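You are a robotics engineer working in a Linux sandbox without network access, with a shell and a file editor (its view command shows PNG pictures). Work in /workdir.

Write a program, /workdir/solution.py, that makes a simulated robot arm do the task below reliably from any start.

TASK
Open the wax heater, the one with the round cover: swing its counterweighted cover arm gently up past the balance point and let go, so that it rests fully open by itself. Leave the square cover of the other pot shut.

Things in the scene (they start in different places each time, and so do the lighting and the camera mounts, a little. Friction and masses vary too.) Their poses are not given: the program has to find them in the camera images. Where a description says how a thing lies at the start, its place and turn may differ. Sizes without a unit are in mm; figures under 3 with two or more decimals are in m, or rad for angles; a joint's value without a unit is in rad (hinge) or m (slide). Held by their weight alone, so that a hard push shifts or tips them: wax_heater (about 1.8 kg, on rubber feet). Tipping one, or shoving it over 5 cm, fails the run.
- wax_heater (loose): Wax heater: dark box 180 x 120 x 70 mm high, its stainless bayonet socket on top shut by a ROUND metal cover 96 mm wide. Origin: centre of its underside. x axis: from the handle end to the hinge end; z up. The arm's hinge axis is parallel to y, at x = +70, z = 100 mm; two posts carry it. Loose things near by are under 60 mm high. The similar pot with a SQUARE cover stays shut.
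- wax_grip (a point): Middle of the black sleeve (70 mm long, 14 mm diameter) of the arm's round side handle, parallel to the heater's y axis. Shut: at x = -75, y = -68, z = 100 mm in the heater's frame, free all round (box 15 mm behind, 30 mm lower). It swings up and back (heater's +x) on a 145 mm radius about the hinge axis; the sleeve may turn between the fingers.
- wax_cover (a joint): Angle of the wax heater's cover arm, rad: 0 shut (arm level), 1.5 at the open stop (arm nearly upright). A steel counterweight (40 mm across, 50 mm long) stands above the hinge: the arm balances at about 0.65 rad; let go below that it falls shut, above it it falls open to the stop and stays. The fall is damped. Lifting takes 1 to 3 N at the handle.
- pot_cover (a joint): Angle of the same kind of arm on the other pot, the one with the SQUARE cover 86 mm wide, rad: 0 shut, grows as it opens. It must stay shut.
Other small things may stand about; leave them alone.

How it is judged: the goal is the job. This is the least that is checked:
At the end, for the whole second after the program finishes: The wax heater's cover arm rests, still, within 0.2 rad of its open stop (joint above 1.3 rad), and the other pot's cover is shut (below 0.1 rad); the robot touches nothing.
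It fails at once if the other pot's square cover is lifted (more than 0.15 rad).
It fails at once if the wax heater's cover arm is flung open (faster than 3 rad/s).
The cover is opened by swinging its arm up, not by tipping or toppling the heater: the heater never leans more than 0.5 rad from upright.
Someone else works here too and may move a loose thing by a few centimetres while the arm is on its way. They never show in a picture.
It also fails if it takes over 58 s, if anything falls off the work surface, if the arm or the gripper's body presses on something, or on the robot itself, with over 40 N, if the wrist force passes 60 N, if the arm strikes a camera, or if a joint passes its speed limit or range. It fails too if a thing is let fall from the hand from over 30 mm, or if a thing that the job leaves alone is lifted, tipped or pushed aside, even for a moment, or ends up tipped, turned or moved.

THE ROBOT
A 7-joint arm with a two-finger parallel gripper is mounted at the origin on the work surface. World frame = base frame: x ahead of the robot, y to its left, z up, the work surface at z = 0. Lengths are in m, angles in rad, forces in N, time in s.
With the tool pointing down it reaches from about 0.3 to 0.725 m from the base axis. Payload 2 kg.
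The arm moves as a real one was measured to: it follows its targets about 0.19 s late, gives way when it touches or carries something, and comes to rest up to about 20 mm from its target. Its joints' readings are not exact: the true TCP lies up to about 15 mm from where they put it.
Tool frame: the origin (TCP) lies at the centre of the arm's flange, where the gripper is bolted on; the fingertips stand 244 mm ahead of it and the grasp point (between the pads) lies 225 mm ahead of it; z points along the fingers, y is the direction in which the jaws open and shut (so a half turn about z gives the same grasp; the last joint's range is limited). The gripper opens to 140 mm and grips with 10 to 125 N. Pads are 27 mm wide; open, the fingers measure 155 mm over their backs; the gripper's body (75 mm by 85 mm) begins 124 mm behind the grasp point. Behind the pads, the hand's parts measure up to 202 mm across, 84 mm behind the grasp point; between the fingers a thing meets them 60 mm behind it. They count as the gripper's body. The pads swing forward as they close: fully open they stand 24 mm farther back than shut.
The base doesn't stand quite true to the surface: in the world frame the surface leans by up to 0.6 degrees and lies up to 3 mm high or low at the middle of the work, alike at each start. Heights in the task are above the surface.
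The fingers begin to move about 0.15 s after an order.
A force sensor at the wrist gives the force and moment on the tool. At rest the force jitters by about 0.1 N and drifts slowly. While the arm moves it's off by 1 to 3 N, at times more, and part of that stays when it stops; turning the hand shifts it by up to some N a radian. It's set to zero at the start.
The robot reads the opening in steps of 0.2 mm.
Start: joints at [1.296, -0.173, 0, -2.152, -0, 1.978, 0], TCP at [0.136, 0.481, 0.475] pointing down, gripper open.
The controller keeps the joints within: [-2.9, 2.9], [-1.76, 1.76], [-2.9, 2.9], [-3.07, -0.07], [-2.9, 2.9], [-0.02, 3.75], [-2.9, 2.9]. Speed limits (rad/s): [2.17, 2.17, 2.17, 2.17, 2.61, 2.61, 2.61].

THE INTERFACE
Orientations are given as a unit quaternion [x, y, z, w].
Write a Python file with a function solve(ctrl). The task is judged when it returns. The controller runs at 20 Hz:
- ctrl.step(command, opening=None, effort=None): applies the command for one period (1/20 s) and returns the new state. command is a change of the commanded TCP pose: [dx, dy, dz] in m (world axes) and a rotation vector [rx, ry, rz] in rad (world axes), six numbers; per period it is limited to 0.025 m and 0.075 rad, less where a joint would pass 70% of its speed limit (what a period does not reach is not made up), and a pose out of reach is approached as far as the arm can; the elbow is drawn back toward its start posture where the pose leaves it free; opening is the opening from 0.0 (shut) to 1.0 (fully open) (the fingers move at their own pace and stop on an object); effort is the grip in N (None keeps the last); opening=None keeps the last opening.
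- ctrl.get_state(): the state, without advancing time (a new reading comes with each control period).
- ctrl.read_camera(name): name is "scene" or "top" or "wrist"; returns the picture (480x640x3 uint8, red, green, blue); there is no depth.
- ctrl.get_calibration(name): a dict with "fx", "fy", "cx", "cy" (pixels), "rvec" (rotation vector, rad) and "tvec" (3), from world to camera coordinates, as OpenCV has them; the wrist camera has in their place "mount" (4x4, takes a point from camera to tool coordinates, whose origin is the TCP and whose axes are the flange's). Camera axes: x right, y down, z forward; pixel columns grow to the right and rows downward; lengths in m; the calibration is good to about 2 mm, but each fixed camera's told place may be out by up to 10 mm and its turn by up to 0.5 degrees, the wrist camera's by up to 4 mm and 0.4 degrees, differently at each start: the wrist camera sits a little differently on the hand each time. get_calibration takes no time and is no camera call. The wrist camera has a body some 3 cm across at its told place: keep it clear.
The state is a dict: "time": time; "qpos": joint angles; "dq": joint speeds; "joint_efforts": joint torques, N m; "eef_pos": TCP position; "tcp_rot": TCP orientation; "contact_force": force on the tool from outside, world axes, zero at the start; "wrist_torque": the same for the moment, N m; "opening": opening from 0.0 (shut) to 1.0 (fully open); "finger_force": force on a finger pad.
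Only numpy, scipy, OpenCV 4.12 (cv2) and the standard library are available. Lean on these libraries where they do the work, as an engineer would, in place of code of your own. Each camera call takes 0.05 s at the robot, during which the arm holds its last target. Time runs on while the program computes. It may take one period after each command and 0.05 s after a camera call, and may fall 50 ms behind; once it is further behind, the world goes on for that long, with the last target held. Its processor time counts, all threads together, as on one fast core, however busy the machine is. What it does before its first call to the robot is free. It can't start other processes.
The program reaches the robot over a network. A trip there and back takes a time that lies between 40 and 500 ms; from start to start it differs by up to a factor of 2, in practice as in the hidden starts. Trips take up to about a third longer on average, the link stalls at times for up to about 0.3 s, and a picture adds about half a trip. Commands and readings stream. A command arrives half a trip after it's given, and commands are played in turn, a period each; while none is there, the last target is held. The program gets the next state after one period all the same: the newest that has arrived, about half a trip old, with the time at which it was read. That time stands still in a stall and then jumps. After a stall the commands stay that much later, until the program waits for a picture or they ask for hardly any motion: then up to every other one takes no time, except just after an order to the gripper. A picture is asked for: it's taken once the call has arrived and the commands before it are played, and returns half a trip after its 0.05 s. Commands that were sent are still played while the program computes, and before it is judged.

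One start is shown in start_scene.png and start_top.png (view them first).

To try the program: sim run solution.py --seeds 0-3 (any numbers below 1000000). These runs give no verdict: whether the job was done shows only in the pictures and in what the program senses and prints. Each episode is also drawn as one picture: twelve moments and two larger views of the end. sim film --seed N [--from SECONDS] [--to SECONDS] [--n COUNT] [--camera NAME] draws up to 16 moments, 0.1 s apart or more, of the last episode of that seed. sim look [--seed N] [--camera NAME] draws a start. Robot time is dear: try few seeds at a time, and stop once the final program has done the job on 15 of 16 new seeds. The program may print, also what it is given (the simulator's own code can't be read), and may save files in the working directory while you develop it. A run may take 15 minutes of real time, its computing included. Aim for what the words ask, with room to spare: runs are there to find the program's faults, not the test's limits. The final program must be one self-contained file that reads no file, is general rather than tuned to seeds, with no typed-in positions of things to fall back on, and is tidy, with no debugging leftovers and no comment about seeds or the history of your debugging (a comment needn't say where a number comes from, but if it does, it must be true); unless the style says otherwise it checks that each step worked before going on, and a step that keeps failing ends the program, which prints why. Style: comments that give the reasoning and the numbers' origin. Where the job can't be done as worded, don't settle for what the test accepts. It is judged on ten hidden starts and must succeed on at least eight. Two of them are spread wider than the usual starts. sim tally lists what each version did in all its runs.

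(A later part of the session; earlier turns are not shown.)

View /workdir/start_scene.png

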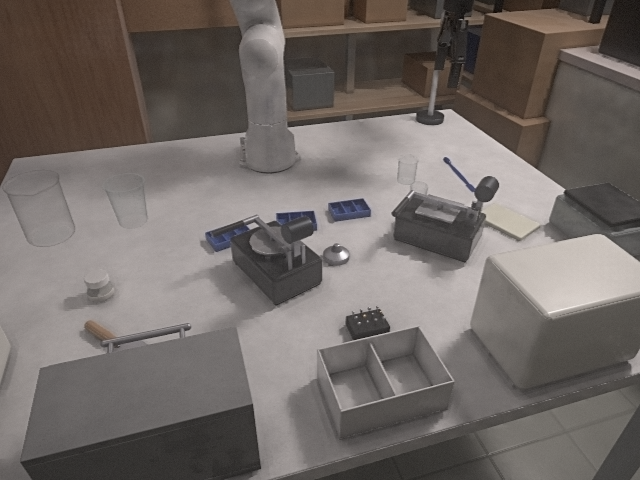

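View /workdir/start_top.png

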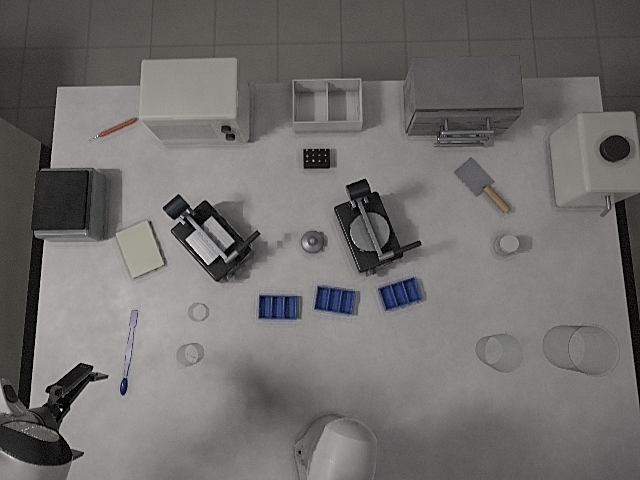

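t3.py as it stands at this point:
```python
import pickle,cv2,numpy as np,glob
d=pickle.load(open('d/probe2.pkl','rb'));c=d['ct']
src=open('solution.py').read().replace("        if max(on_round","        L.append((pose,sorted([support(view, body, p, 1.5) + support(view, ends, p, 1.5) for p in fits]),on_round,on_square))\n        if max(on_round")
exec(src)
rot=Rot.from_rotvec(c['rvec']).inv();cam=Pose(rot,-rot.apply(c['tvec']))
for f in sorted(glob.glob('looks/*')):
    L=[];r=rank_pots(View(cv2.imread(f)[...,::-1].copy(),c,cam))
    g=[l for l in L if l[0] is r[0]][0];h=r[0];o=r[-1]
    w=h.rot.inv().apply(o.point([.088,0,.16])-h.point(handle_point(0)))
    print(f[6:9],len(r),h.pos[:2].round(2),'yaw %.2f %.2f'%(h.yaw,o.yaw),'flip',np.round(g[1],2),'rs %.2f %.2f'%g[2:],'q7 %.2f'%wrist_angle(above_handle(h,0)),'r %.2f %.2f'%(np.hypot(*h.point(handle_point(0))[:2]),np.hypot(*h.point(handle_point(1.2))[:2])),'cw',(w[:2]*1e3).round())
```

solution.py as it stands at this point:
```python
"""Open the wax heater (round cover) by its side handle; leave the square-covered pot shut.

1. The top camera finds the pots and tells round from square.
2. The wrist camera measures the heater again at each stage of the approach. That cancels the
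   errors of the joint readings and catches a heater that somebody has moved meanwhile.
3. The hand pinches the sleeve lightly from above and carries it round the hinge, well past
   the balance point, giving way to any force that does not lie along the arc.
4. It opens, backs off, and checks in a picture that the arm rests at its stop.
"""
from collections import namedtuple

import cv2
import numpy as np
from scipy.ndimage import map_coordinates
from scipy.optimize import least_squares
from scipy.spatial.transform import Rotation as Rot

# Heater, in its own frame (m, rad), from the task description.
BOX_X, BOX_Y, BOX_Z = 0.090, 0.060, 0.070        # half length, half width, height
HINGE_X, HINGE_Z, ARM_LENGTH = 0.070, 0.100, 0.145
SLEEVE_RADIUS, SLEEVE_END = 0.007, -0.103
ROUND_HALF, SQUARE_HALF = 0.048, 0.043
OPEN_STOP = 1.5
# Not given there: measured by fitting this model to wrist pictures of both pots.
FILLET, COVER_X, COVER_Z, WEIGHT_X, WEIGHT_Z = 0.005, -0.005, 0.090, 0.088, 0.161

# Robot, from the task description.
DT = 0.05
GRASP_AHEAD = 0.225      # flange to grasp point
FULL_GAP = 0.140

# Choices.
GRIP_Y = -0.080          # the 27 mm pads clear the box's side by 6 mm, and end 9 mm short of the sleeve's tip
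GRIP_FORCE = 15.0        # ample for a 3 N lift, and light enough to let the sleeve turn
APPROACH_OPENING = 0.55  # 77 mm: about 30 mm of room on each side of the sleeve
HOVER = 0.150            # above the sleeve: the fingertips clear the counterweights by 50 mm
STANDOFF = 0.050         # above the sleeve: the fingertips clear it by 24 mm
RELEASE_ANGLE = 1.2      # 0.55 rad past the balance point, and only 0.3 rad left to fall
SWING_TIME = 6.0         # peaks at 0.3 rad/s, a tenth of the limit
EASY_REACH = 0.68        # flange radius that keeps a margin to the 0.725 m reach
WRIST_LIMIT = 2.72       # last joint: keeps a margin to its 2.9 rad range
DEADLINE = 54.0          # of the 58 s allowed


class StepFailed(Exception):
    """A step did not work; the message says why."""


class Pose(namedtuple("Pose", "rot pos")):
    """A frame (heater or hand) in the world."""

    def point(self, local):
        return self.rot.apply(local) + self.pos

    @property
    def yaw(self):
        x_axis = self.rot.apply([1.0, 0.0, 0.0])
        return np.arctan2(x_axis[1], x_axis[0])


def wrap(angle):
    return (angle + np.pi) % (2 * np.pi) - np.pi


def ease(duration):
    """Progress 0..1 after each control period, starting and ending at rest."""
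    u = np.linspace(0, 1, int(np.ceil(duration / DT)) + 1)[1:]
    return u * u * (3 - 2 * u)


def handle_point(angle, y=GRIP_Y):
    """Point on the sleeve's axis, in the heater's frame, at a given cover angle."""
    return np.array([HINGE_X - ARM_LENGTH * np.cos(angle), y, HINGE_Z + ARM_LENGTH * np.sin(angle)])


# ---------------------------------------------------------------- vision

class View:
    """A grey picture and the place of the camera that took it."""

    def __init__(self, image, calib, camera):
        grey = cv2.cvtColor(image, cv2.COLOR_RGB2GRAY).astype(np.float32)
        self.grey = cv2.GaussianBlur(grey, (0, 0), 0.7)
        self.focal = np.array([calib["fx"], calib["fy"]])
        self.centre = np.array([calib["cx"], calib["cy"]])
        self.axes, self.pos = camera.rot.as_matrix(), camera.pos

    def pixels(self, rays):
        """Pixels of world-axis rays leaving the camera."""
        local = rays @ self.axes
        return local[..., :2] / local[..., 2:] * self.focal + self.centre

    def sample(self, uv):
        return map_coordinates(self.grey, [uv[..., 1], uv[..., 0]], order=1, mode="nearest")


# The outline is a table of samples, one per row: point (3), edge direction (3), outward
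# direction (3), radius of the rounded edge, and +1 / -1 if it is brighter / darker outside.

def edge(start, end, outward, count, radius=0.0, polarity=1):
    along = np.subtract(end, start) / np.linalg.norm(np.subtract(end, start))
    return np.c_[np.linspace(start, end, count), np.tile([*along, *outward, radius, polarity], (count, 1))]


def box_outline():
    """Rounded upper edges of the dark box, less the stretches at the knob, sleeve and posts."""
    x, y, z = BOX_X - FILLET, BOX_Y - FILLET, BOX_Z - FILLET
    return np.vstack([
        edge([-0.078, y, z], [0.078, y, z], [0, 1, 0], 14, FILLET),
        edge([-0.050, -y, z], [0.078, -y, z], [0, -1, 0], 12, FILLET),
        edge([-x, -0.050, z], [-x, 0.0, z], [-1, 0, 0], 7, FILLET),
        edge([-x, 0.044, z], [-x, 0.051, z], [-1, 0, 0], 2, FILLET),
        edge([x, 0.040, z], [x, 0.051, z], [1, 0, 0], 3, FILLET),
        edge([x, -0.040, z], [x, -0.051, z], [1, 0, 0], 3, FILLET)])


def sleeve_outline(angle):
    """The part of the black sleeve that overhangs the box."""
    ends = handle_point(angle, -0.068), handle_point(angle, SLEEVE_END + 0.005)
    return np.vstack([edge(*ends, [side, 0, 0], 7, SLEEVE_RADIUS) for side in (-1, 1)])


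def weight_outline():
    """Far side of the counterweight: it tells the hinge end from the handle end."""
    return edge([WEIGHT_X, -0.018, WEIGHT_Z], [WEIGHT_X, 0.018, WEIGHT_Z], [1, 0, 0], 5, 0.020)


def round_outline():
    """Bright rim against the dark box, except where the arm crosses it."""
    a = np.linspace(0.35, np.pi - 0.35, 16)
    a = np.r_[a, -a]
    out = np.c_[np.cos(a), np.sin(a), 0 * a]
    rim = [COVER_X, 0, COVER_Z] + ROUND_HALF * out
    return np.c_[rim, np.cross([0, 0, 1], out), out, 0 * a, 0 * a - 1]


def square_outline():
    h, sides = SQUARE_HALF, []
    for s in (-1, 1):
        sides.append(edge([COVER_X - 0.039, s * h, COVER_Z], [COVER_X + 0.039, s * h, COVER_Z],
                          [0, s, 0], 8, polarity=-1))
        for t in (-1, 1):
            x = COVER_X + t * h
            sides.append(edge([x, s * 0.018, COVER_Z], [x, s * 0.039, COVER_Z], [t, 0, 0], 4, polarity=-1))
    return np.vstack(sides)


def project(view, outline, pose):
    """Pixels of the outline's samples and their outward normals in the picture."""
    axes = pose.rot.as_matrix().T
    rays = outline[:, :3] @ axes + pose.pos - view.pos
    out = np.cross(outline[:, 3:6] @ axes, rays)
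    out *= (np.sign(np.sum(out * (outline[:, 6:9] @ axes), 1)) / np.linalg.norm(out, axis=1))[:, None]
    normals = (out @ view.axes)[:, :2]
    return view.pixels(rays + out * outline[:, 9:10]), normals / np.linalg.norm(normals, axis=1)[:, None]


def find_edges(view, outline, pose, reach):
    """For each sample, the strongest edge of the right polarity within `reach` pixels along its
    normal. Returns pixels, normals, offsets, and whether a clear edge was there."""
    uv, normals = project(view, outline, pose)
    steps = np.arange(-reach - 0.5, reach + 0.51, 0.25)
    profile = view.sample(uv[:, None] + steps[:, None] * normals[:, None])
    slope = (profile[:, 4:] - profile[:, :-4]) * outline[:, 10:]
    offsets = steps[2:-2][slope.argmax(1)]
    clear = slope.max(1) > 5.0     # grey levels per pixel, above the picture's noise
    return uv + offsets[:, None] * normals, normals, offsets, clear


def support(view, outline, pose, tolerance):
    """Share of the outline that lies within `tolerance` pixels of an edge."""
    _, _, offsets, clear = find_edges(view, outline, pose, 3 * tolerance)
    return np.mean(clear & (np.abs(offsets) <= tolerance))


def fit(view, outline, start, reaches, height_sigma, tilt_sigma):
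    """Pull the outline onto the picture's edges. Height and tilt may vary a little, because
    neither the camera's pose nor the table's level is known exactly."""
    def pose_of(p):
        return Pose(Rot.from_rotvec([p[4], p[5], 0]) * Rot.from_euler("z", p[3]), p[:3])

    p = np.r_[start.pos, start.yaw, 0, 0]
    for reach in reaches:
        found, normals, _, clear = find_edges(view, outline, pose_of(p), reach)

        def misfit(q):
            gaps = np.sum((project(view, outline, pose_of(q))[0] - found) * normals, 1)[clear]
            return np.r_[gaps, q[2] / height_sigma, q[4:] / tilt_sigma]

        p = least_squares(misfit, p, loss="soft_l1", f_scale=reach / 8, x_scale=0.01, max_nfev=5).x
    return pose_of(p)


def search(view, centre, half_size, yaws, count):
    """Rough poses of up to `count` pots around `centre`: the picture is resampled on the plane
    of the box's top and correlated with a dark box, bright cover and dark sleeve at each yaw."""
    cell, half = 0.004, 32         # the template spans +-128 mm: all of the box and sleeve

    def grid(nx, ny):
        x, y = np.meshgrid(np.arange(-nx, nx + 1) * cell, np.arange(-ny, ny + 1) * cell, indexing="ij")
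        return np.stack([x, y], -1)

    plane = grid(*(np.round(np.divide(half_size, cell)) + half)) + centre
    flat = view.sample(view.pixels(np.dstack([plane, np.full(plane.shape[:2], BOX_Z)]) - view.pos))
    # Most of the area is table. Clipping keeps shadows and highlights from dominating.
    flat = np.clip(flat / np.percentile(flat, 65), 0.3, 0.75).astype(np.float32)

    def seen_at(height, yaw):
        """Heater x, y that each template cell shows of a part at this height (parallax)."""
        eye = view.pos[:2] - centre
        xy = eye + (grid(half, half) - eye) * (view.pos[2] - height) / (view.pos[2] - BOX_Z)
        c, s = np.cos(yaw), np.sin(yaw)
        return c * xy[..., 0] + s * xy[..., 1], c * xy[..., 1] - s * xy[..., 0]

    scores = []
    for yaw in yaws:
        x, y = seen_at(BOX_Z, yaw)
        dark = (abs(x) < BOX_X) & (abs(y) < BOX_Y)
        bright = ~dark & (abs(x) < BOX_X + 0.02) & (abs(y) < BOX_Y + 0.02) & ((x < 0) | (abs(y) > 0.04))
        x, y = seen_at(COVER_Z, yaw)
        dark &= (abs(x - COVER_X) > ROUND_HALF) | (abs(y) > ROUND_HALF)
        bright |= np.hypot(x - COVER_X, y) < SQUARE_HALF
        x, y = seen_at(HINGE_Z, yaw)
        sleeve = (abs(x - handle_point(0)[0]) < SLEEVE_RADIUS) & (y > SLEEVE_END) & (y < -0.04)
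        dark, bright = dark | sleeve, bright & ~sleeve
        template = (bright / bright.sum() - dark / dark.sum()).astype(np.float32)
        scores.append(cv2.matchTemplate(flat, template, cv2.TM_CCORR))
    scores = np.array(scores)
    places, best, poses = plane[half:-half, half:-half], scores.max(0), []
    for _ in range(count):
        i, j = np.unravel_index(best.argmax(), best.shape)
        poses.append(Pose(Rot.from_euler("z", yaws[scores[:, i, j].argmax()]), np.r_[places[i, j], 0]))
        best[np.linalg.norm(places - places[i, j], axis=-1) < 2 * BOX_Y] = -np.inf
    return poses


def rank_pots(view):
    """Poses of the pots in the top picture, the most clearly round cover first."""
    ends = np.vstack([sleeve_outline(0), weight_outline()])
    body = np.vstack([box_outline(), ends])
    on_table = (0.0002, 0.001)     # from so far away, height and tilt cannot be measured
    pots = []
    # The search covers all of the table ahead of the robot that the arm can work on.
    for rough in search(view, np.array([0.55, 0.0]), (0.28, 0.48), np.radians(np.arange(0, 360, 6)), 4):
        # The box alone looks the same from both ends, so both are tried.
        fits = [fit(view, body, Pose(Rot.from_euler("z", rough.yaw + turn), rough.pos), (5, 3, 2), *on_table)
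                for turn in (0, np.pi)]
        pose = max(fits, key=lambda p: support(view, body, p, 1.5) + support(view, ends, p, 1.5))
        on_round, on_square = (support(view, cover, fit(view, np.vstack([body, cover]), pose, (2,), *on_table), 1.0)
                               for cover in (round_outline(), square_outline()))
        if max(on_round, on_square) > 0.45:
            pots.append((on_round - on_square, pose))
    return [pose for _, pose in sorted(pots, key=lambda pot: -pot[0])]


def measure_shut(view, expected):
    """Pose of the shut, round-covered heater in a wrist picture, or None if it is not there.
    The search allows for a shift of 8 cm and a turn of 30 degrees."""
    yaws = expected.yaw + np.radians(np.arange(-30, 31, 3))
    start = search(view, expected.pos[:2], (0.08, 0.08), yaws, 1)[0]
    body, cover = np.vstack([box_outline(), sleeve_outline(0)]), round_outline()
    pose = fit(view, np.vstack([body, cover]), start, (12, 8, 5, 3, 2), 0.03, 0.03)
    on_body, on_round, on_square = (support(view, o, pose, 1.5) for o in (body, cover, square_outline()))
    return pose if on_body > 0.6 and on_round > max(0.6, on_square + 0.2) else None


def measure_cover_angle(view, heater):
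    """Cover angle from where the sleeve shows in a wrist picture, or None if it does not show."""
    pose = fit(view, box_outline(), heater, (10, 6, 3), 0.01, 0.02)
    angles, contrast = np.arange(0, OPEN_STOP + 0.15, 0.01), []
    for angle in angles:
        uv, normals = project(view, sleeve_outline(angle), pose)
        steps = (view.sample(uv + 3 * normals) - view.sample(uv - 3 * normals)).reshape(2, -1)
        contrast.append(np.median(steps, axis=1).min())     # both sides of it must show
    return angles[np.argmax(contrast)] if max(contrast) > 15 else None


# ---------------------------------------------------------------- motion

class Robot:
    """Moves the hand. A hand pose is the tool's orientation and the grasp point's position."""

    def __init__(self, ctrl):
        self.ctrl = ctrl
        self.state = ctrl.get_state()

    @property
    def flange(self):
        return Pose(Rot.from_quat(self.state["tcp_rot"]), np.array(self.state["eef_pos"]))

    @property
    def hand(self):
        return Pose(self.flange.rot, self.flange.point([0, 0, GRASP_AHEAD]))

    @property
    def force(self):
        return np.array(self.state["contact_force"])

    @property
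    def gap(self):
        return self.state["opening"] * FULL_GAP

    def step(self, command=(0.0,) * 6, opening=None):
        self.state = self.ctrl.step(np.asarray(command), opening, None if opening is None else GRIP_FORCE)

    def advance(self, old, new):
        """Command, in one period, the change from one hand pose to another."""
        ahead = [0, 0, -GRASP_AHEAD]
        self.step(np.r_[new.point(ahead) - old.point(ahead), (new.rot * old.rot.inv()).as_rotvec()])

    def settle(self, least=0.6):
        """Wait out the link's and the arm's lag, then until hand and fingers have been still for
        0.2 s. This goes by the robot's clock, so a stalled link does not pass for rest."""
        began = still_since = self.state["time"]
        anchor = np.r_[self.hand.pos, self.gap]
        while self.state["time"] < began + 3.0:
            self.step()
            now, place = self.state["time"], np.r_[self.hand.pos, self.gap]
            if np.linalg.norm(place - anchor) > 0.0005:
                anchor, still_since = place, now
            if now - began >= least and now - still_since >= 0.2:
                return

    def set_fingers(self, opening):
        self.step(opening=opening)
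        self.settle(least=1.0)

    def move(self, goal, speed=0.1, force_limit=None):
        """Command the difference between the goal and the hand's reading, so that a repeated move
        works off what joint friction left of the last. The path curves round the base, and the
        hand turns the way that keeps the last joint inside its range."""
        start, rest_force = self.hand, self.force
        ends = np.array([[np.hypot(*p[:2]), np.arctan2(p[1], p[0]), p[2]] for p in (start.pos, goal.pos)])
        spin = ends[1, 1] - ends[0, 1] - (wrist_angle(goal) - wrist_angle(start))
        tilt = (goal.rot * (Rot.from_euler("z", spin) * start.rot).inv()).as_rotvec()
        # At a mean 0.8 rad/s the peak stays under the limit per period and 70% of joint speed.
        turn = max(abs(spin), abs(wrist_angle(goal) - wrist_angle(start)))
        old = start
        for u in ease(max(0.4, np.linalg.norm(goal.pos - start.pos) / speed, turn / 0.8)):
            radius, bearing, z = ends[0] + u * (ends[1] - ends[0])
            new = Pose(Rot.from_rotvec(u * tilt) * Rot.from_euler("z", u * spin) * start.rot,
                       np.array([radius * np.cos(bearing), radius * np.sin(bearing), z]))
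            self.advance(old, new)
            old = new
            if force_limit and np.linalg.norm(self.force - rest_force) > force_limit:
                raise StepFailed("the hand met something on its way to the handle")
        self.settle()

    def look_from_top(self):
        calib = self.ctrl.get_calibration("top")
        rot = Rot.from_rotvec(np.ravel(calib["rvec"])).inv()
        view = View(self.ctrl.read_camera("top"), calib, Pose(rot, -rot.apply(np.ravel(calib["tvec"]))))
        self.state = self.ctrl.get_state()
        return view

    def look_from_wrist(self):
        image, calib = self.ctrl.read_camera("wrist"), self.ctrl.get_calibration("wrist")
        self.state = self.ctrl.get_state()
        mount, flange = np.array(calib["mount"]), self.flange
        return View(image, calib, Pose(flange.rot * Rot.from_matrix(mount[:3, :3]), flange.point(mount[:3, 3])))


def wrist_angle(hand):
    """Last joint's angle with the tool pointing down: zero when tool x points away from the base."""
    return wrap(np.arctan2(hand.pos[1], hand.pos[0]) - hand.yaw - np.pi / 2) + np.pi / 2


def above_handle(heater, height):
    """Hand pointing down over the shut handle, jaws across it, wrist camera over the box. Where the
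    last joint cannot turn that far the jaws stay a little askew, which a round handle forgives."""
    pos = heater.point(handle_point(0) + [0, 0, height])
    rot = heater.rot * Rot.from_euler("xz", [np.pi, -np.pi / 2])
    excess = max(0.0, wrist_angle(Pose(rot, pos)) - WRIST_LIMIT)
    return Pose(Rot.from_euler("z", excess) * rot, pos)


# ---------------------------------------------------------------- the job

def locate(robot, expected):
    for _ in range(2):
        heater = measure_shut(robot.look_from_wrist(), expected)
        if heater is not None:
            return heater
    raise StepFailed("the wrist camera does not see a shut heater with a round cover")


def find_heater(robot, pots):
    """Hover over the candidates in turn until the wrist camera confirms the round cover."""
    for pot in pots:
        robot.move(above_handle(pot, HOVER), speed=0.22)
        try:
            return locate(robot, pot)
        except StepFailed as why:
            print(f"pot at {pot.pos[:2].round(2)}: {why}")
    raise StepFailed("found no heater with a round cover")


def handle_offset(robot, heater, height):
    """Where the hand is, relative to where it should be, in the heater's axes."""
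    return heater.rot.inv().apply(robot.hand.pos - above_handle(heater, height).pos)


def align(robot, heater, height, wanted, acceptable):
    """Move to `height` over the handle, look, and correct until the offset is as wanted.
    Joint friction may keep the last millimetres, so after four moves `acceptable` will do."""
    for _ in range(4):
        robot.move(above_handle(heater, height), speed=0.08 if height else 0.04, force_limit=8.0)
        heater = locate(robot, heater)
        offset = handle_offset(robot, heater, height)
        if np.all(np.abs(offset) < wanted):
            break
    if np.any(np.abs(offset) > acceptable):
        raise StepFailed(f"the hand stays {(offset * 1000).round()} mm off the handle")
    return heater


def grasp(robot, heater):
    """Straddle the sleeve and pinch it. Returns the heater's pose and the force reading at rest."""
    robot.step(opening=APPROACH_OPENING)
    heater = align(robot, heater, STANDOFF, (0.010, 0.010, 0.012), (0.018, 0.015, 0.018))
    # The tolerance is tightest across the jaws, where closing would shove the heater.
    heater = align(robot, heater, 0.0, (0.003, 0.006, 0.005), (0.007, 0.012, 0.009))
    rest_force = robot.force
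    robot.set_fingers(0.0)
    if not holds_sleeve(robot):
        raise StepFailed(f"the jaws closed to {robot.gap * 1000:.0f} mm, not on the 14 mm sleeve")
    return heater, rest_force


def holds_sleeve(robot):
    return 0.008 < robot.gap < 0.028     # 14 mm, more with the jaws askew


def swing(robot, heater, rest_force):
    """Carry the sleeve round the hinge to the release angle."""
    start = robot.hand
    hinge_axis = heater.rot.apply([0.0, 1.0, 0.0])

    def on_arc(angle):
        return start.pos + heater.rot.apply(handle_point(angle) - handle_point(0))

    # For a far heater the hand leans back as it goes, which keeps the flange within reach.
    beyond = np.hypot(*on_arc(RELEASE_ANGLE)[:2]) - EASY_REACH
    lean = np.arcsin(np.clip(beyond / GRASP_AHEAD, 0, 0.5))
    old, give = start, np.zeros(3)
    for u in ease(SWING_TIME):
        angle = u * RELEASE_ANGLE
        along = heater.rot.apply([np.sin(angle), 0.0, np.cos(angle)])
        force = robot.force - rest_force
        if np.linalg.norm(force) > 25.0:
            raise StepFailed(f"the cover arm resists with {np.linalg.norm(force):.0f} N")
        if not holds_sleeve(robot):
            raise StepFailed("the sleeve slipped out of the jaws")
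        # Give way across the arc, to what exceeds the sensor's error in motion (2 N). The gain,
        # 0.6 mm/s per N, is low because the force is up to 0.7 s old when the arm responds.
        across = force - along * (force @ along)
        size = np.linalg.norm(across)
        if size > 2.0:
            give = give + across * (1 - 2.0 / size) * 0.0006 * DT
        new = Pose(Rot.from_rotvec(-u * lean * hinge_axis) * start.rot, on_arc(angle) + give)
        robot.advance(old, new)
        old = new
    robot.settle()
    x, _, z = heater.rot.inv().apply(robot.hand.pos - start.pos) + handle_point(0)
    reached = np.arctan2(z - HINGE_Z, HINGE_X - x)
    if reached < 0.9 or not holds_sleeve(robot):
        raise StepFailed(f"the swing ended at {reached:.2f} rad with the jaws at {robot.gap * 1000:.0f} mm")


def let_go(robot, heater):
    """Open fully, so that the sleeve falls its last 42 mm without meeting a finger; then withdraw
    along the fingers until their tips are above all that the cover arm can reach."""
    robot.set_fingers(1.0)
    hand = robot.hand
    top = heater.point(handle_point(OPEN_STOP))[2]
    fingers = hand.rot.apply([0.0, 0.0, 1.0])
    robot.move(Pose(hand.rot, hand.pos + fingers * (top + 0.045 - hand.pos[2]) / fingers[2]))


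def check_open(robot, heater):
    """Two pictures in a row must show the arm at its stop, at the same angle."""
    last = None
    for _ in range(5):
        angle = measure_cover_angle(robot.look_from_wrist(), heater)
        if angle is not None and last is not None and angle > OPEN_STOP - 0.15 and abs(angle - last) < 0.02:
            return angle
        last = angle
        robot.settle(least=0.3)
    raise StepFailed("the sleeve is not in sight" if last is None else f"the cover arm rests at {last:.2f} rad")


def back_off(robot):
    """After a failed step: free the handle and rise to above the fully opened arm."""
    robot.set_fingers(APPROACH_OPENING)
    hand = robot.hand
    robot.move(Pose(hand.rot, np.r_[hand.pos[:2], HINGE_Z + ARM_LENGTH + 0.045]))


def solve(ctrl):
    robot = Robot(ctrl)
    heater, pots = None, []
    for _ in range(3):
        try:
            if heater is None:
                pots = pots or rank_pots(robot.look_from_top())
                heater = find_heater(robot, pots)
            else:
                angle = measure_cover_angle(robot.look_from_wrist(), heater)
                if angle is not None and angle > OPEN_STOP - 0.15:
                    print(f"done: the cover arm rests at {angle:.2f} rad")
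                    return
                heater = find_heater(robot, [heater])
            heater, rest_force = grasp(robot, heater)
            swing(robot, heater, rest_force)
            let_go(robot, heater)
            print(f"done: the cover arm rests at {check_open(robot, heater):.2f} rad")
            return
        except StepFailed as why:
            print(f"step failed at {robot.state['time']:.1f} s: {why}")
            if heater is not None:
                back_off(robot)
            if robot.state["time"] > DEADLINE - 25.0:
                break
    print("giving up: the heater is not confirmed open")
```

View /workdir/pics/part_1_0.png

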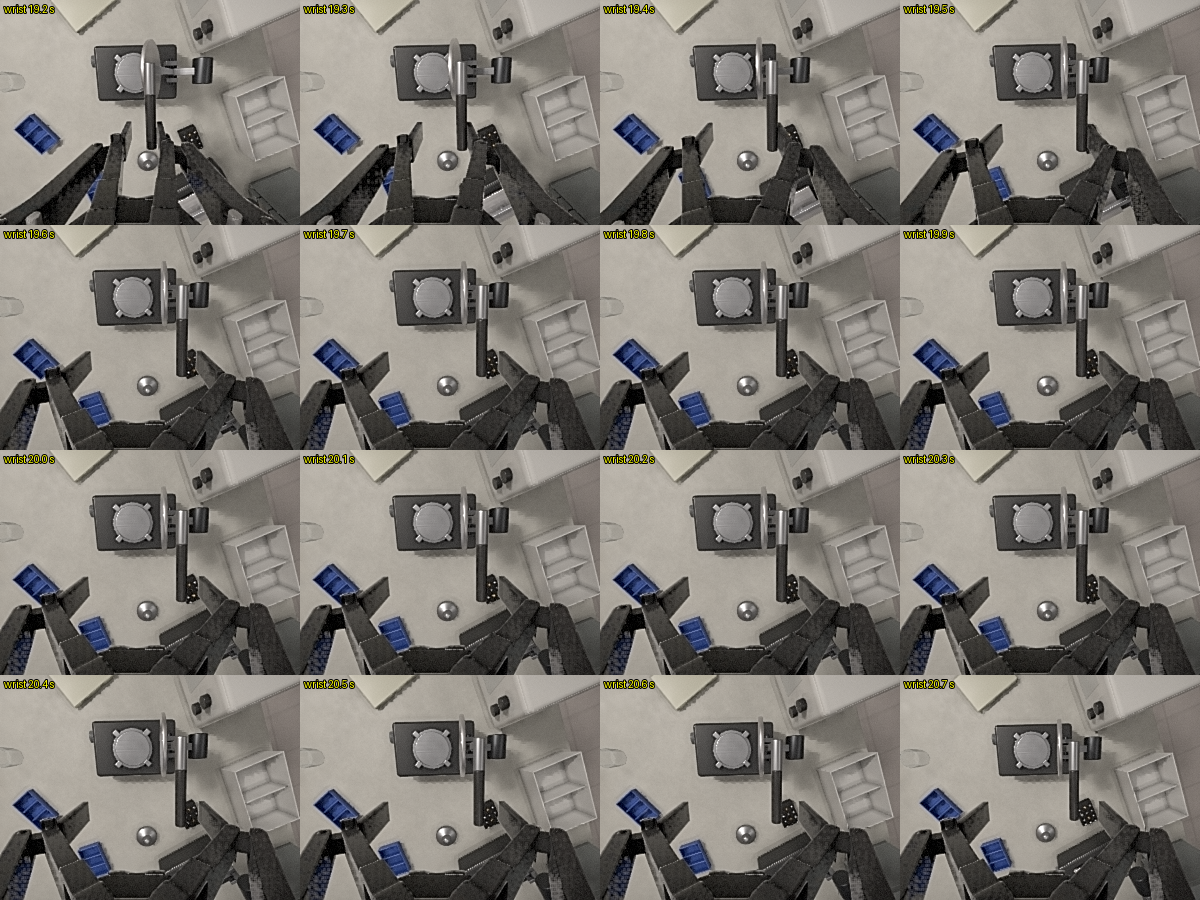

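```bash
cd /workdir; python3 - <<'E'
s=open('solution.py').read()
a=s.index('def rank_pots');b=s.index('def measure_shut')
s=s[:a]+'''def sleeve_contrast(view, pose, angle):
    """Grey levels by which the sleeve, if the cover were at this angle, is darker than both its sides."""
    axis = np.linspace(handle_point(angle, -0.070), handle_point(angle, SLEEVE_END + 0.005), 10)
    shifts = np.outer([-1.7, -0.5, 0.5, 1.7], SLEEVE_RADIUS * np.array([1, 0, 0]))
    before, *inside, after = (view.sample(view.pixels(pose.point(axis + s) - view.pos)).mean() for s in shifts)
    return min(before - inside[0], after - inside[1])


def rank_pots(view):
    """Poses of the pots in the top picture, the most clearly round cover first."""
    body = np.vstack([box_outline(), sleeve_outline(0), weight_outline()])
    # Blur makes the dark box look a pixel smaller all round; a loose height absorbs that.
    loose = (0.02, 0.002)
    pots = []
    # The search covers all of the table ahead of the robot that the arm can work on.
    for rough in search(view, np.array([0.55, 0.0]), (0.28, 0.48), np.radians(np.arange(0, 360, 6)), 4):
        # The box alone looks the same from both ends: the sleeve and counterweight decide.
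        fits = [fit(view, body, Pose(Rot.from_euler("z", rough.yaw + turn), rough.pos), (5, 3, 2), *loose)
                for turn in (0, np.pi)]
        pose = max(fits, key=lambda p: sleeve_contrast(view, p, 0) / 50 + support(view, weight_outline(), p, 2.0))
        on_round, on_square = (support(view, cover, fit(view, np.vstack([body, cover]), pose, (3, 2), *loose), 1.0)
                               for cover in (round_outline(), square_outline()))
        if max(on_round, on_square) > 0.45:
            # Slide it along the line of sight until it stands on the table.
            ray = pose.point([0, 0, BOX_Z]) - view.pos
            pots.append((on_round - on_square, Pose(pose.rot, pose.pos - ray * pose.pos[2] / ray[2])))
    return [pose for _, pose in sorted(pots, key=lambda pot: -pot[0])]


'''+s[b:]
a=s.index('    angles, contrast = np.arange');b=s.index('    return angles[np.argmax')
s=s[:a]+'''    angles = np.arange(0, OPEN_STOP + 0.15, 0.01)
    contrast = [sleeve_contrast(view, pose, angle) for angle in angles]
'''+s[b:]
open('solution.py','w').write(s)
t=open('t3.py').read()
t=t.replace("sorted([support(view, body, p, 1.5) + support(view, ends, p, 1.5) for p in fits])","sorted([(sleeve_contrast(view,p,0)/50,support(view,weight_outline(),p,2.)) for p in fits],key=sum)").replace("g=[l for l in L if l[0] is r[0]][0]","g=[l for l in L if l[0].rot is r[0].rot][0]").replace("np.round(g[1],2)","np.round(g[1],2).ravel()").replace(",'cw',(w[:2]*1e3).round()","")
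t+='''
for f in glob.glob('d/r*.pkl'):
    log,pics=pickle.load(open(f,'rb'));V=[]
    for n,im,s,cw in pics[1:]:
        fl=Pose(Rot.from_quat(s['tcp_rot']),s['eef_pos']);m=cw['mount']
        V.append(View(im,cw,Pose(fl.rot*Rot.from_matrix(m[:3,:3]),fl.point(m[:3,3]))))
    c=pics[0][3];rot=Rot.from_rotvec(c['rvec']).inv()
    h=measure_shut(V[2],rank_pots(View(pics[0][1],c,Pose(rot,-rot.apply(c['tvec']))))[0])
    print([measure_cover_angle(v,h) for v in V],[round(sleeve_contrast(V[-1],h,a)) for a in np.arange(1.4,1.62,.01)])
'''
open('t3.py','w').write(t)
E
python3 t3.py
```

```text
100 2 [0.63 0.11] yaw -0.65 -0.05 flip [0.01 0.6  0.86 1.  ] rs 0.97 0.34 q7 2.40 r 0.53 0.60
101 2 [ 0.59 -0.21] yaw 0.42 0.29 flip [-0.17  0.    1.75  1.  ] rs 0.97 0.31 q7 0.64 r 0.64 0.70
102 2 [0.51 0.21] yaw 0.27 -0.03 flip [-0.23  0.6   1.9   1.  ] rs 1.00 0.28 q7 1.54 r 0.48 0.57
103 2 [ 0.57 -0.25] yaw -0.10 -0.47 flip [-0.11  1.    1.95  1.  ] rs 1.00 0.38 q7 1.08 r 0.59 0.67
104 2 [0.51 0.33] yaw -0.03 0.03 flip [-0.03  0.8   1.82  1.  ] rs 1.00 0.31 q7 2.12 r 0.50 0.58
105 2 [0.57 0.18] yaw -0.28 0.11 flip [-0.28  0.6   0.34  1.  ] rs 1.00 0.41 q7 2.11 r 0.49 0.57
106 2 [ 0.54 -0.27] yaw 0.29 -0.73 flip [-0.11  0.    1.76  1.  ] rs 0.97 0.28 q7 0.64 r 0.61 0.67
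107 2 [0.5  0.15] yaw 0.18 -0.04 flip [0.  0.2 1.3 1. ] rs 1.00 0.41 q7 1.51 r 0.45 0.54
108 2 [0.6  0.14] yaw 0.04 -0.12 flip [-0.01  0.6   1.47  0.8 ] rs 1.00 0.38 q7 1.64 r 0.53 0.63
109 2 [ 0.58 -0.24] yaw -0.38 0.30 flip [-0.05  0.8   2.24  1.  ] rs 1.00 0.34 q7 1.41 r 0.56 0.65
110 2 [ 0.51 -0.23] yaw -0.04 0.19 flip [-0.39  0.8   2.04  1.  ] rs 1.00 0.28 q7 0.98 r 0.53 0.61
111 2 [0.5  0.26] yaw 0.62 -0.07 flip [-0.03  0.6   1.88  1.  ] rs 0.94 0.34 q7 1.25 r 0.50 0.59
112 2 [0.53 0.23] yaw 2.94 -0.37 flip [-0.43  0.2  -0.29  0.6 ] rs 0.97 0.19 q7 -0.93 r 0.69 0.62
113 2 [0.54 0.14] yaw 0.44 -0.45 flip [0.01 0.8  1.25 1.  ] rs 1.00 0.38 q7 1.20 r 0.50 0.59
114 2 [ 0.51 -0.27] yaw -0.24 -0.55 flip [-0.12  1.    1.26  1.  ] rs 0.97 0.31 q7 1.14 r 0.53 0.62
115 2 [ 0.54 -0.33] yaw 0.26 -0.14 flip [-0.13  0.    1.84  1.  ] rs 0.97 0.38 q7 0.59 r 0.64 0.70
116 2 [0.46 0.3 ] yaw 0.20 0.18 flip [-0.01  0.6   0.7   1.  ] rs 1.00 0.31 q7 1.85 r 0.45 0.54
117 2 [0.49 0.21] yaw -0.31 -0.36 flip [0.   0.6  1.72 1.  ] rs 0.97 0.34 q7 2.25 r 0.42 0.50
118 2 [ 0.6  -0.22] yaw -0.39 0.23 flip [-0.04  0.6   1.62  1.  ] rs 0.97 0.44 q7 1.47 r 0.57 0.66
119 2 [0.54 0.13] yaw -0.22 -0.47 flip [-0.05  0.6   2.01  1.  ] rs 0.94 0.28 q7 1.93 r 0.45 0.54
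120 2 [0.58 0.22] yaw 0.12 0.17 flip [0.   0.4  2.09 1.  ] rs 0.97 0.41 q7 1.70 r 0.53 0.62
121 2 [0.52 0.21] yaw 0.01 0.06 flip [-0.48  0.4   0.34  0.  ] rs 1.00 0.34 q7 1.85 r 0.46 0.55
122 2 [0.58 0.12] yaw -0.32 -0.55 flip [-0.14  0.4   0.23  1.  ] rs 1.00 0.38 q7 2.03 r 0.49 0.57
123 2 [ 0.52 -0.12] yaw 0.19 -0.69 flip [-0.09  0.    1.96  1.  ] rs 0.97 0.31 q7 0.94 r 0.51 0.59
124 2 [ 0.54 -0.24] yaw -0.05 0.12 flip [-0.08  0.4   2.42  1.  ] rs 1.00 0.41 q7 1.02 r 0.55 0.63
125 2 [0.61 0.16] yaw -0.61 0.58 flip [-0.    0.4   0.61  1.  ] rs 0.97 0.38 q7 2.45 r 0.52 0.58
126 2 [0.48 0.22] yaw 0.33 0.24 flip [-0.01  0.    1.8   1.  ] rs 0.97 0.28 q7 1.51 r 0.45 0.54
127 2 [0.58 0.25] yaw 0.14 0.57 flip [-0.14  0.6   1.46  1.  ] rs 1.00 0.31 q7 1.73 r 0.54 0.63
128 2 [ 0.48 -0.22] yaw -0.27 0.13 flip [-0.13  0.6   1.61  1.  ] rs 1.00 0.38 q7 1.22 r 0.47 0.56
129 2 [ 0.48 -0.09] yaw 0.42 0.29 flip [-0.07  0.    1.41  1.  ] rs 1.00 0.41 q7 0.73 r 0.48 0.55
130 2 [ 0.55 -0.27] yaw -0.50 -0.04 flip [-0.02  0.4   1.17  1.  ] rs 1.00 0.41 q7 1.48 r 0.54 0.63
131 2 [0.64 0.23] yaw -0.62 0.09 flip [0.19 0.4  1.03 0.  ] rs 0.94 0.28 q7 2.56 r 0.57 0.63
132 2 [ 0.55 -0.27] yaw -0.11 0.01 flip [-0.09  1.    1.51  1.  ] rs 1.00 0.31 q7 1.04 r 0.58 0.66
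133 2 [0.56 0.18] yaw 0.30 0.73 flip [0.01 0.4  0.68 1.  ] rs 0.97 0.31 q7 1.43 r 0.52 0.61
134 2 [ 0.47 -0.21] yaw -0.02 0.33 flip [-0.95  0.2   2.55  1.  ] rs 1.00 0.28 q7 0.96 r 0.49 0.57
135 2 [0.6  0.13] yaw 0.19 0.50 flip [-0.01  0.6   1.01  1.  ] rs 1.00 0.31 q7 1.45 r 0.54 0.63
136 2 [0.6  0.18] yaw -0.28 -0.11 flip [0.01 0.   1.54 1.  ] rs 1.00 0.38 q7 2.10 r 0.52 0.60
137 2 [0.52 0.07] yaw -0.03 0.00 flip [-0.05  0.2   0.72  1.  ] rs 1.00 0.34 q7 1.59 r 0.45 0.54
138 2 [0.46 0.32] yaw 0.89 -0.33 flip [-0.04  0.4   1.09  1.  ] rs 1.00 0.28 q7 1.10 r 0.52 0.60
139 2 [0.62 0.08] yaw -0.18 -0.35 flip [0.01 0.6  0.59 0.6 ] rs 1.00 0.28 q7 1.78 r 0.53 0.62
140 2 [0.55 0.17] yaw -0.06 -0.10 flip [-0.07  0.    1.    1.  ] rs 1.00 0.38 q7 1.83 r 0.48 0.57
141 2 [ 0.48 -0.31] yaw -0.33 0.19 flip [-0.08  0.6   1.71  1.  ] rs 0.97 0.41 q7 1.15 r 0.52 0.61
142 2 [ 0.59 -0.29] yaw 0.33 0.15 flip [-0.18  0.    1.49  1.  ] rs 1.00 0.34 q7 0.63 r 0.67 0.73
143 2 [0.57 0.31] yaw 0.09 -0.14 flip [0.   0.4  1.33 1.  ] rs 0.97 0.31 q7 1.89 r 0.55 0.64
144 2 [ 0.47 -0.19] yaw -0.12 0.59 flip [-0.04  0.4   1.81  1.  ] rs 1.00 0.34 q7 1.09 r 0.47 0.55
145 2 [0.57 0.16] yaw -0.01 -0.08 flip [0.   0.4  1.51 1.  ] rs 0.94 0.34 q7 1.75 r 0.50 0.59
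146 2 [0.58 0.08] yaw -0.40 0.47 flip [-0.08  0.4   0.43  1.  ] rs 1.00 0.34 q7 2.05 r 0.48 0.56
147 1 [0.5  0.15] yaw -0.16 -0.16 flip [-0.03  0.6   2.22  1.  ] rs 0.34 1.00 q7 1.92 r 0.43 0.51
148 2 [ 0.45 -0.22] yaw -0.20 0.23 flip [-0.13  0.    1.48  1.  ] rs 1.00 0.38 q7 1.10 r 0.46 0.54
149 2 [0.53 0.1 ] yaw 0.16 0.21 flip [-0.38  0.2   2.31  1.  ] rs 1.00 0.31 q7 1.44 r 0.46 0.56
150 2 [0.46 0.24] yaw 0.22 -0.22 flip [0.   0.6  1.16 1.  ] rs 0.94 0.31 q7 1.70 r 0.43 0.52
151 3 [ 0.48 -0.26] yaw -0.23 -0.27 flip [-0.07  0.4   1.25  1.  ] rs 1.00 0.38 q7 1.11 r 0.50 0.59
152 2 [ 0.48 -0.14] yaw 0.31 -0.22 flip [-0.16  0.2   1.65  1.  ] rs 1.00 0.41 q7 0.77 r 0.49 0.56
153 2 [0.6  0.26] yaw 0.28 0.18 flip [-0.02  0.2   1.52  1.  ] rs 0.97 0.34 q7 1.57 r 0.57 0.66
154 2 [0.61 0.17] yaw -0.31 0.07 flip [-0.09  0.2   1.98  1.  ] rs 0.97 0.41 q7 2.12 r 0.52 0.61
155 2 [0.57 0.24] yaw 0.34 0.09 flip [-0.02  0.8   2.03  1.  ] rs 1.00 0.31 q7 1.49 r 0.55 0.64
156 2 [ 0.62 -0.16] yaw -0.04 0.61 flip [-0.23  0.8   2.37  1.  ] rs 0.97 0.41 q7 1.19 r 0.59 0.68
157 2 [ 0.43 -0.2 ] yaw -0.20 0.08 flip [-0.06  0.    1.81  1.  ] rs 0.97 0.34 q7 1.12 r 0.43 0.51
158 2 [ 0.59 -0.08] yaw 0.40 0.11 flip [-0.02  0.    1.34  0.8 ] rs 1.00 0.41 q7 0.85 r 0.58 0.65
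159 2 [ 0.51 -0.33] yaw -0.53 0.30 flip [-0.04  1.    1.99  1.  ] rs 1.00 0.38 q7 1.38 r 0.54 0.63
[np.float64(0.09), np.float64(0.1), np.float64(0.09), np.float64(1.51), np.float64(1.51)] [-83, -76, -67, 3, 4, -6, -4, 16, 84, 85, 85, 80, 59, -7, -11, 0, -1, -55, -96, -93, -98, -107, -105]
[np.float64(0.04), np.float64(0.1), np.float64(0.1), np.float64(1.52), np.float64(1.52)] [-114, -106, -106, -107, -33, 0, -19, -18, 4, 43, 56, 55, 60, 32, -20, -13, -17, -16, -13, -43, -47, -57, -56]
```

```bash
cd /workdir; cat > t2.py <<'E'
import pickle,cv2,numpy as np
from solution import *
d=pickle.load(open('d/probe2.pkl','rb'));c=d['ct']
rot=Rot.from_rotvec(c['rvec']).inv();cam=Pose(rot,-rot.apply(c['tvec']))
I=[]
for i,xy in ((112,(.53,.23)),(147,(.53,-.35)),(121,(.52,.21)),(122,(.58,.12)),(105,(.57,.18)),(131,(.64,.23))):
  im=cv2.imread(f'looks/{i}.png')[...,::-1].copy()
  v=View(im,c,cam);a=cv2.resize(cv2.convertScaleAbs(im,alpha=1.2),None,fx=6,fy=6,interpolation=cv2.INTER_CUBIC)
  p=min(search(v, np.array([0.55, 0.0]), (0.28, 0.48), np.radians(np.arange(0, 360, 6)), 4),key=lambda p:np.linalg.norm(p.pos[:2]-xy))
  o=np.vstack([box_outline(),sleeve_outline(0),weight_outline()]);q=fit(v,o,p,(5,3,2),.02,.002);print(p.yaw,q.pos)
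  for pp,col in((p,(0,255,0)),(q,(0,0,255))):
    uv=project(v,o,pp)[0]
    for u in uv:cv2.circle(a,tuple(((u+.5)*6).astype(int).tolist()),2,col,-1)
  u,w=(uv.mean(0)*6).astype(int);I.append(a[w-380:w+300,u-300:u+300].copy())
cv2.imwrite('m.png',np.vstack([np.hstack(I[:3]),np.hstack(I[3:])]))
E
python3 t2.py
```

View /workdir/m.png

```text
-0.2094395102393201 [ 0.53902635  0.23993608 -0.04102844]
0.20943951023931953 [ 0.53374024 -0.35432355 -0.01816547]
0.0 [ 0.52039718  0.21540706 -0.03026473]
-0.3141592653589796 [ 0.59303386  0.1272383  -0.05019082]
-0.3141592653589796 [ 0.5745013   0.18552474 -0.02327742]
-0.6283185307179588 [ 0.64585119  0.22953904 -0.01631772]
```

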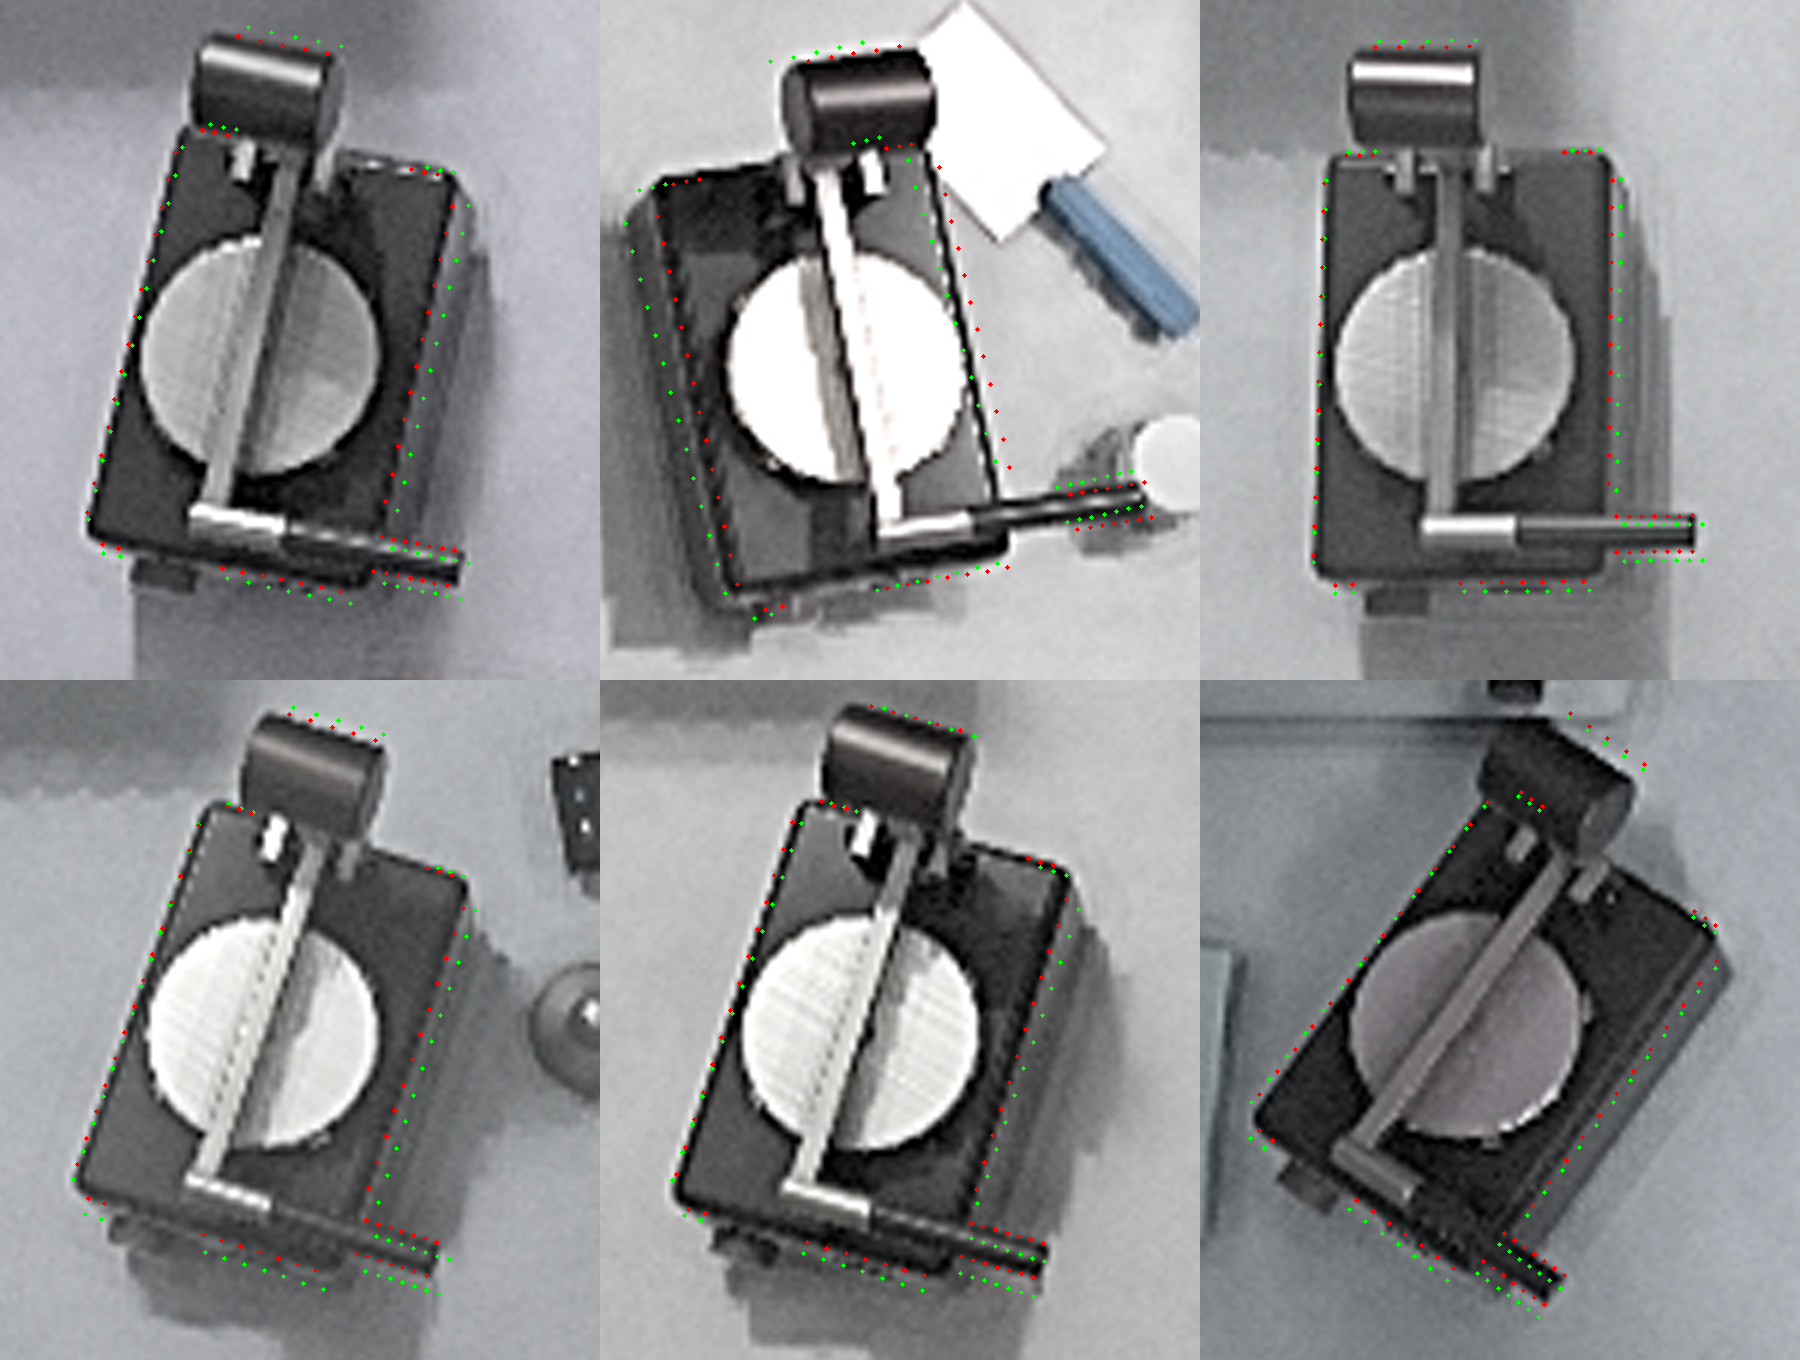

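```bash
cd /workdir; cat > t4.py <<'E'
import pickle,cv2,numpy as np
from solution import *
d=pickle.load(open('d/probe2.pkl','rb'));c=d['ct']
rot=Rot.from_rotvec(c['rvec']).inv();cam=Pose(rot,-rot.apply(c['tvec']))
for i in (112,147,121):
  v=View(cv2.imread(f'looks/{i}.png')[...,::-1].copy(),c,cam)
  o=np.vstack([box_outline(),sleeve_outline(0),weight_outline()])
  for p in search(v, np.array([0.55, 0.0]), (0.28, 0.48), np.radians(np.arange(0, 360, 6)), 2):
   for t in (0,np.pi):
    q=fit(v,o,Pose(Rot.from_euler('z',p.yaw+t),p.pos),(5,3,2),.02,.002)
    axis = np.linspace(handle_point(0, -0.070), handle_point(0, SLEEVE_END + 0.005), 10)
    print(i,q.pos.round(3),q.rot.as_euler('zyx').round(3),[round(v.sample(v.pixels(q.point(axis+[s,0,0])-v.pos)).mean()) for s in np.arange(-.021,.022,.0035)],find_edges(v,weight_outline(),q,6)[2],[support(v,cv,fit(v,np.vstack([o,cv]),q,(3,2),.02,.002),1.) for cv in (round_outline(),square_outline())])
E
python3 t4.py
```

```text
112 [ 0.466 -0.143 -0.026] [-0.368 -0.    -0.   ] [97, 99, 101, 103, 69, 34, 47, 47, 76, 98, 97, 95, 94] [-0.75 -0.5  -1.   -0.75 -0.75] [np.float64(0.3125), np.float64(1.0)]
112 [ 0.466 -0.144 -0.023] [2.778 0.    0.   ] [161, 160, 159, 158, 157, 158, 157, 157, 155, 154, 154, 155, 155] [-4.5  -4.75 -4.5  -4.75 -4.5 ] [np.float64(0.34375), np.float64(0.4375)]
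112 [ 0.539  0.24  -0.041] [-0.201 -0.     0.   ] [87, 85, 82, 82, 63, 33, 56, 97, 80, 76, 77, 76, 75] [ 0.   -5.75 -5.5  -5.25 -5.  ] [np.float64(1.0), np.float64(0.34375)]
112 [ 0.537  0.234 -0.018] [ 2.94 -0.   -0.  ] [106, 108, 114, 123, 129, 133, 138, 140, 143, 146, 148, 149, 151] [-5.    0.25  0.25  0.5  -5.25] [np.float64(0.96875), np.float64(0.1875)]
147 [ 0.513  0.154 -0.05 ] [-0.158 -0.    -0.   ] [153, 150, 151, 153, 100, 37, 41, 37, 102, 148, 145, 142, 142] [-0.25 -0.5  -0.25 -0.75 -0.25] [np.float64(0.34375), np.float64(1.0)]
147 [ 0.512  0.152 -0.041] [2.986 0.    0.   ] [159, 159, 159, 160, 159, 159, 158, 158, 158, 157, 156, 155, 148] [ 0.5   0.    0.5  -5.25 -5.75] [np.float64(0.21875), np.float64(0.75)]
147 [ 0.534 -0.354 -0.018] [ 0.159 -0.001  0.   ] [160, 126, 105, 89, 79, 51, 67, 90, 75, 109, 114, 115, 120] [-0.5  -0.25 -0.25  0.25  0.  ] [np.float64(0.28125), np.float64(0.3125)]
147 [ 0.535 -0.353 -0.028] [-3. -0.  0.] [169, 169, 167, 165, 157, 142, 124, 107, 92, 79, 77, 78, 75] [-0.25 -6.   -6.   -6.   -6.  ] [np.float64(1.0), np.float64(0.34375)]
121 [ 0.581 -0.18  -0.034] [ 0.06 -0.   -0.  ] [130, 128, 129, 132, 98, 51, 53, 57, 99, 143, 143, 141, 142] [ 0.    0.25 -0.5  -0.25  0.  ] [np.float64(0.375), np.float64(1.0)]
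121 [ 0.581 -0.18  -0.032] [-3.082  0.     0.   ] [161, 160, 159, 159, 159, 159, 159, 159, 158, 156, 155, 153, 152] [-2.   -2.5   0.75  0.   -1.75] [np.float64(0.25), np.float64(0.4375)]
121 [ 0.52   0.215 -0.03 ] [ 0.005 -0.    -0.   ] [116, 115, 117, 121, 100, 52, 62, 97, 99, 112, 114, 113, 112] [-6. -6. -6. -5. -5.] [np.float64(1.0), np.float64(0.34375)]
121 [ 0.521  0.216 -0.034] [-3.142 -0.    -0.   ] [114, 115, 117, 118, 129, 142, 144, 144, 144, 147, 150, 154, 156] [-4.25  1.75  1.75 -4.   -4.  ] [np.float64(1.0), np.float64(0.25)]
```

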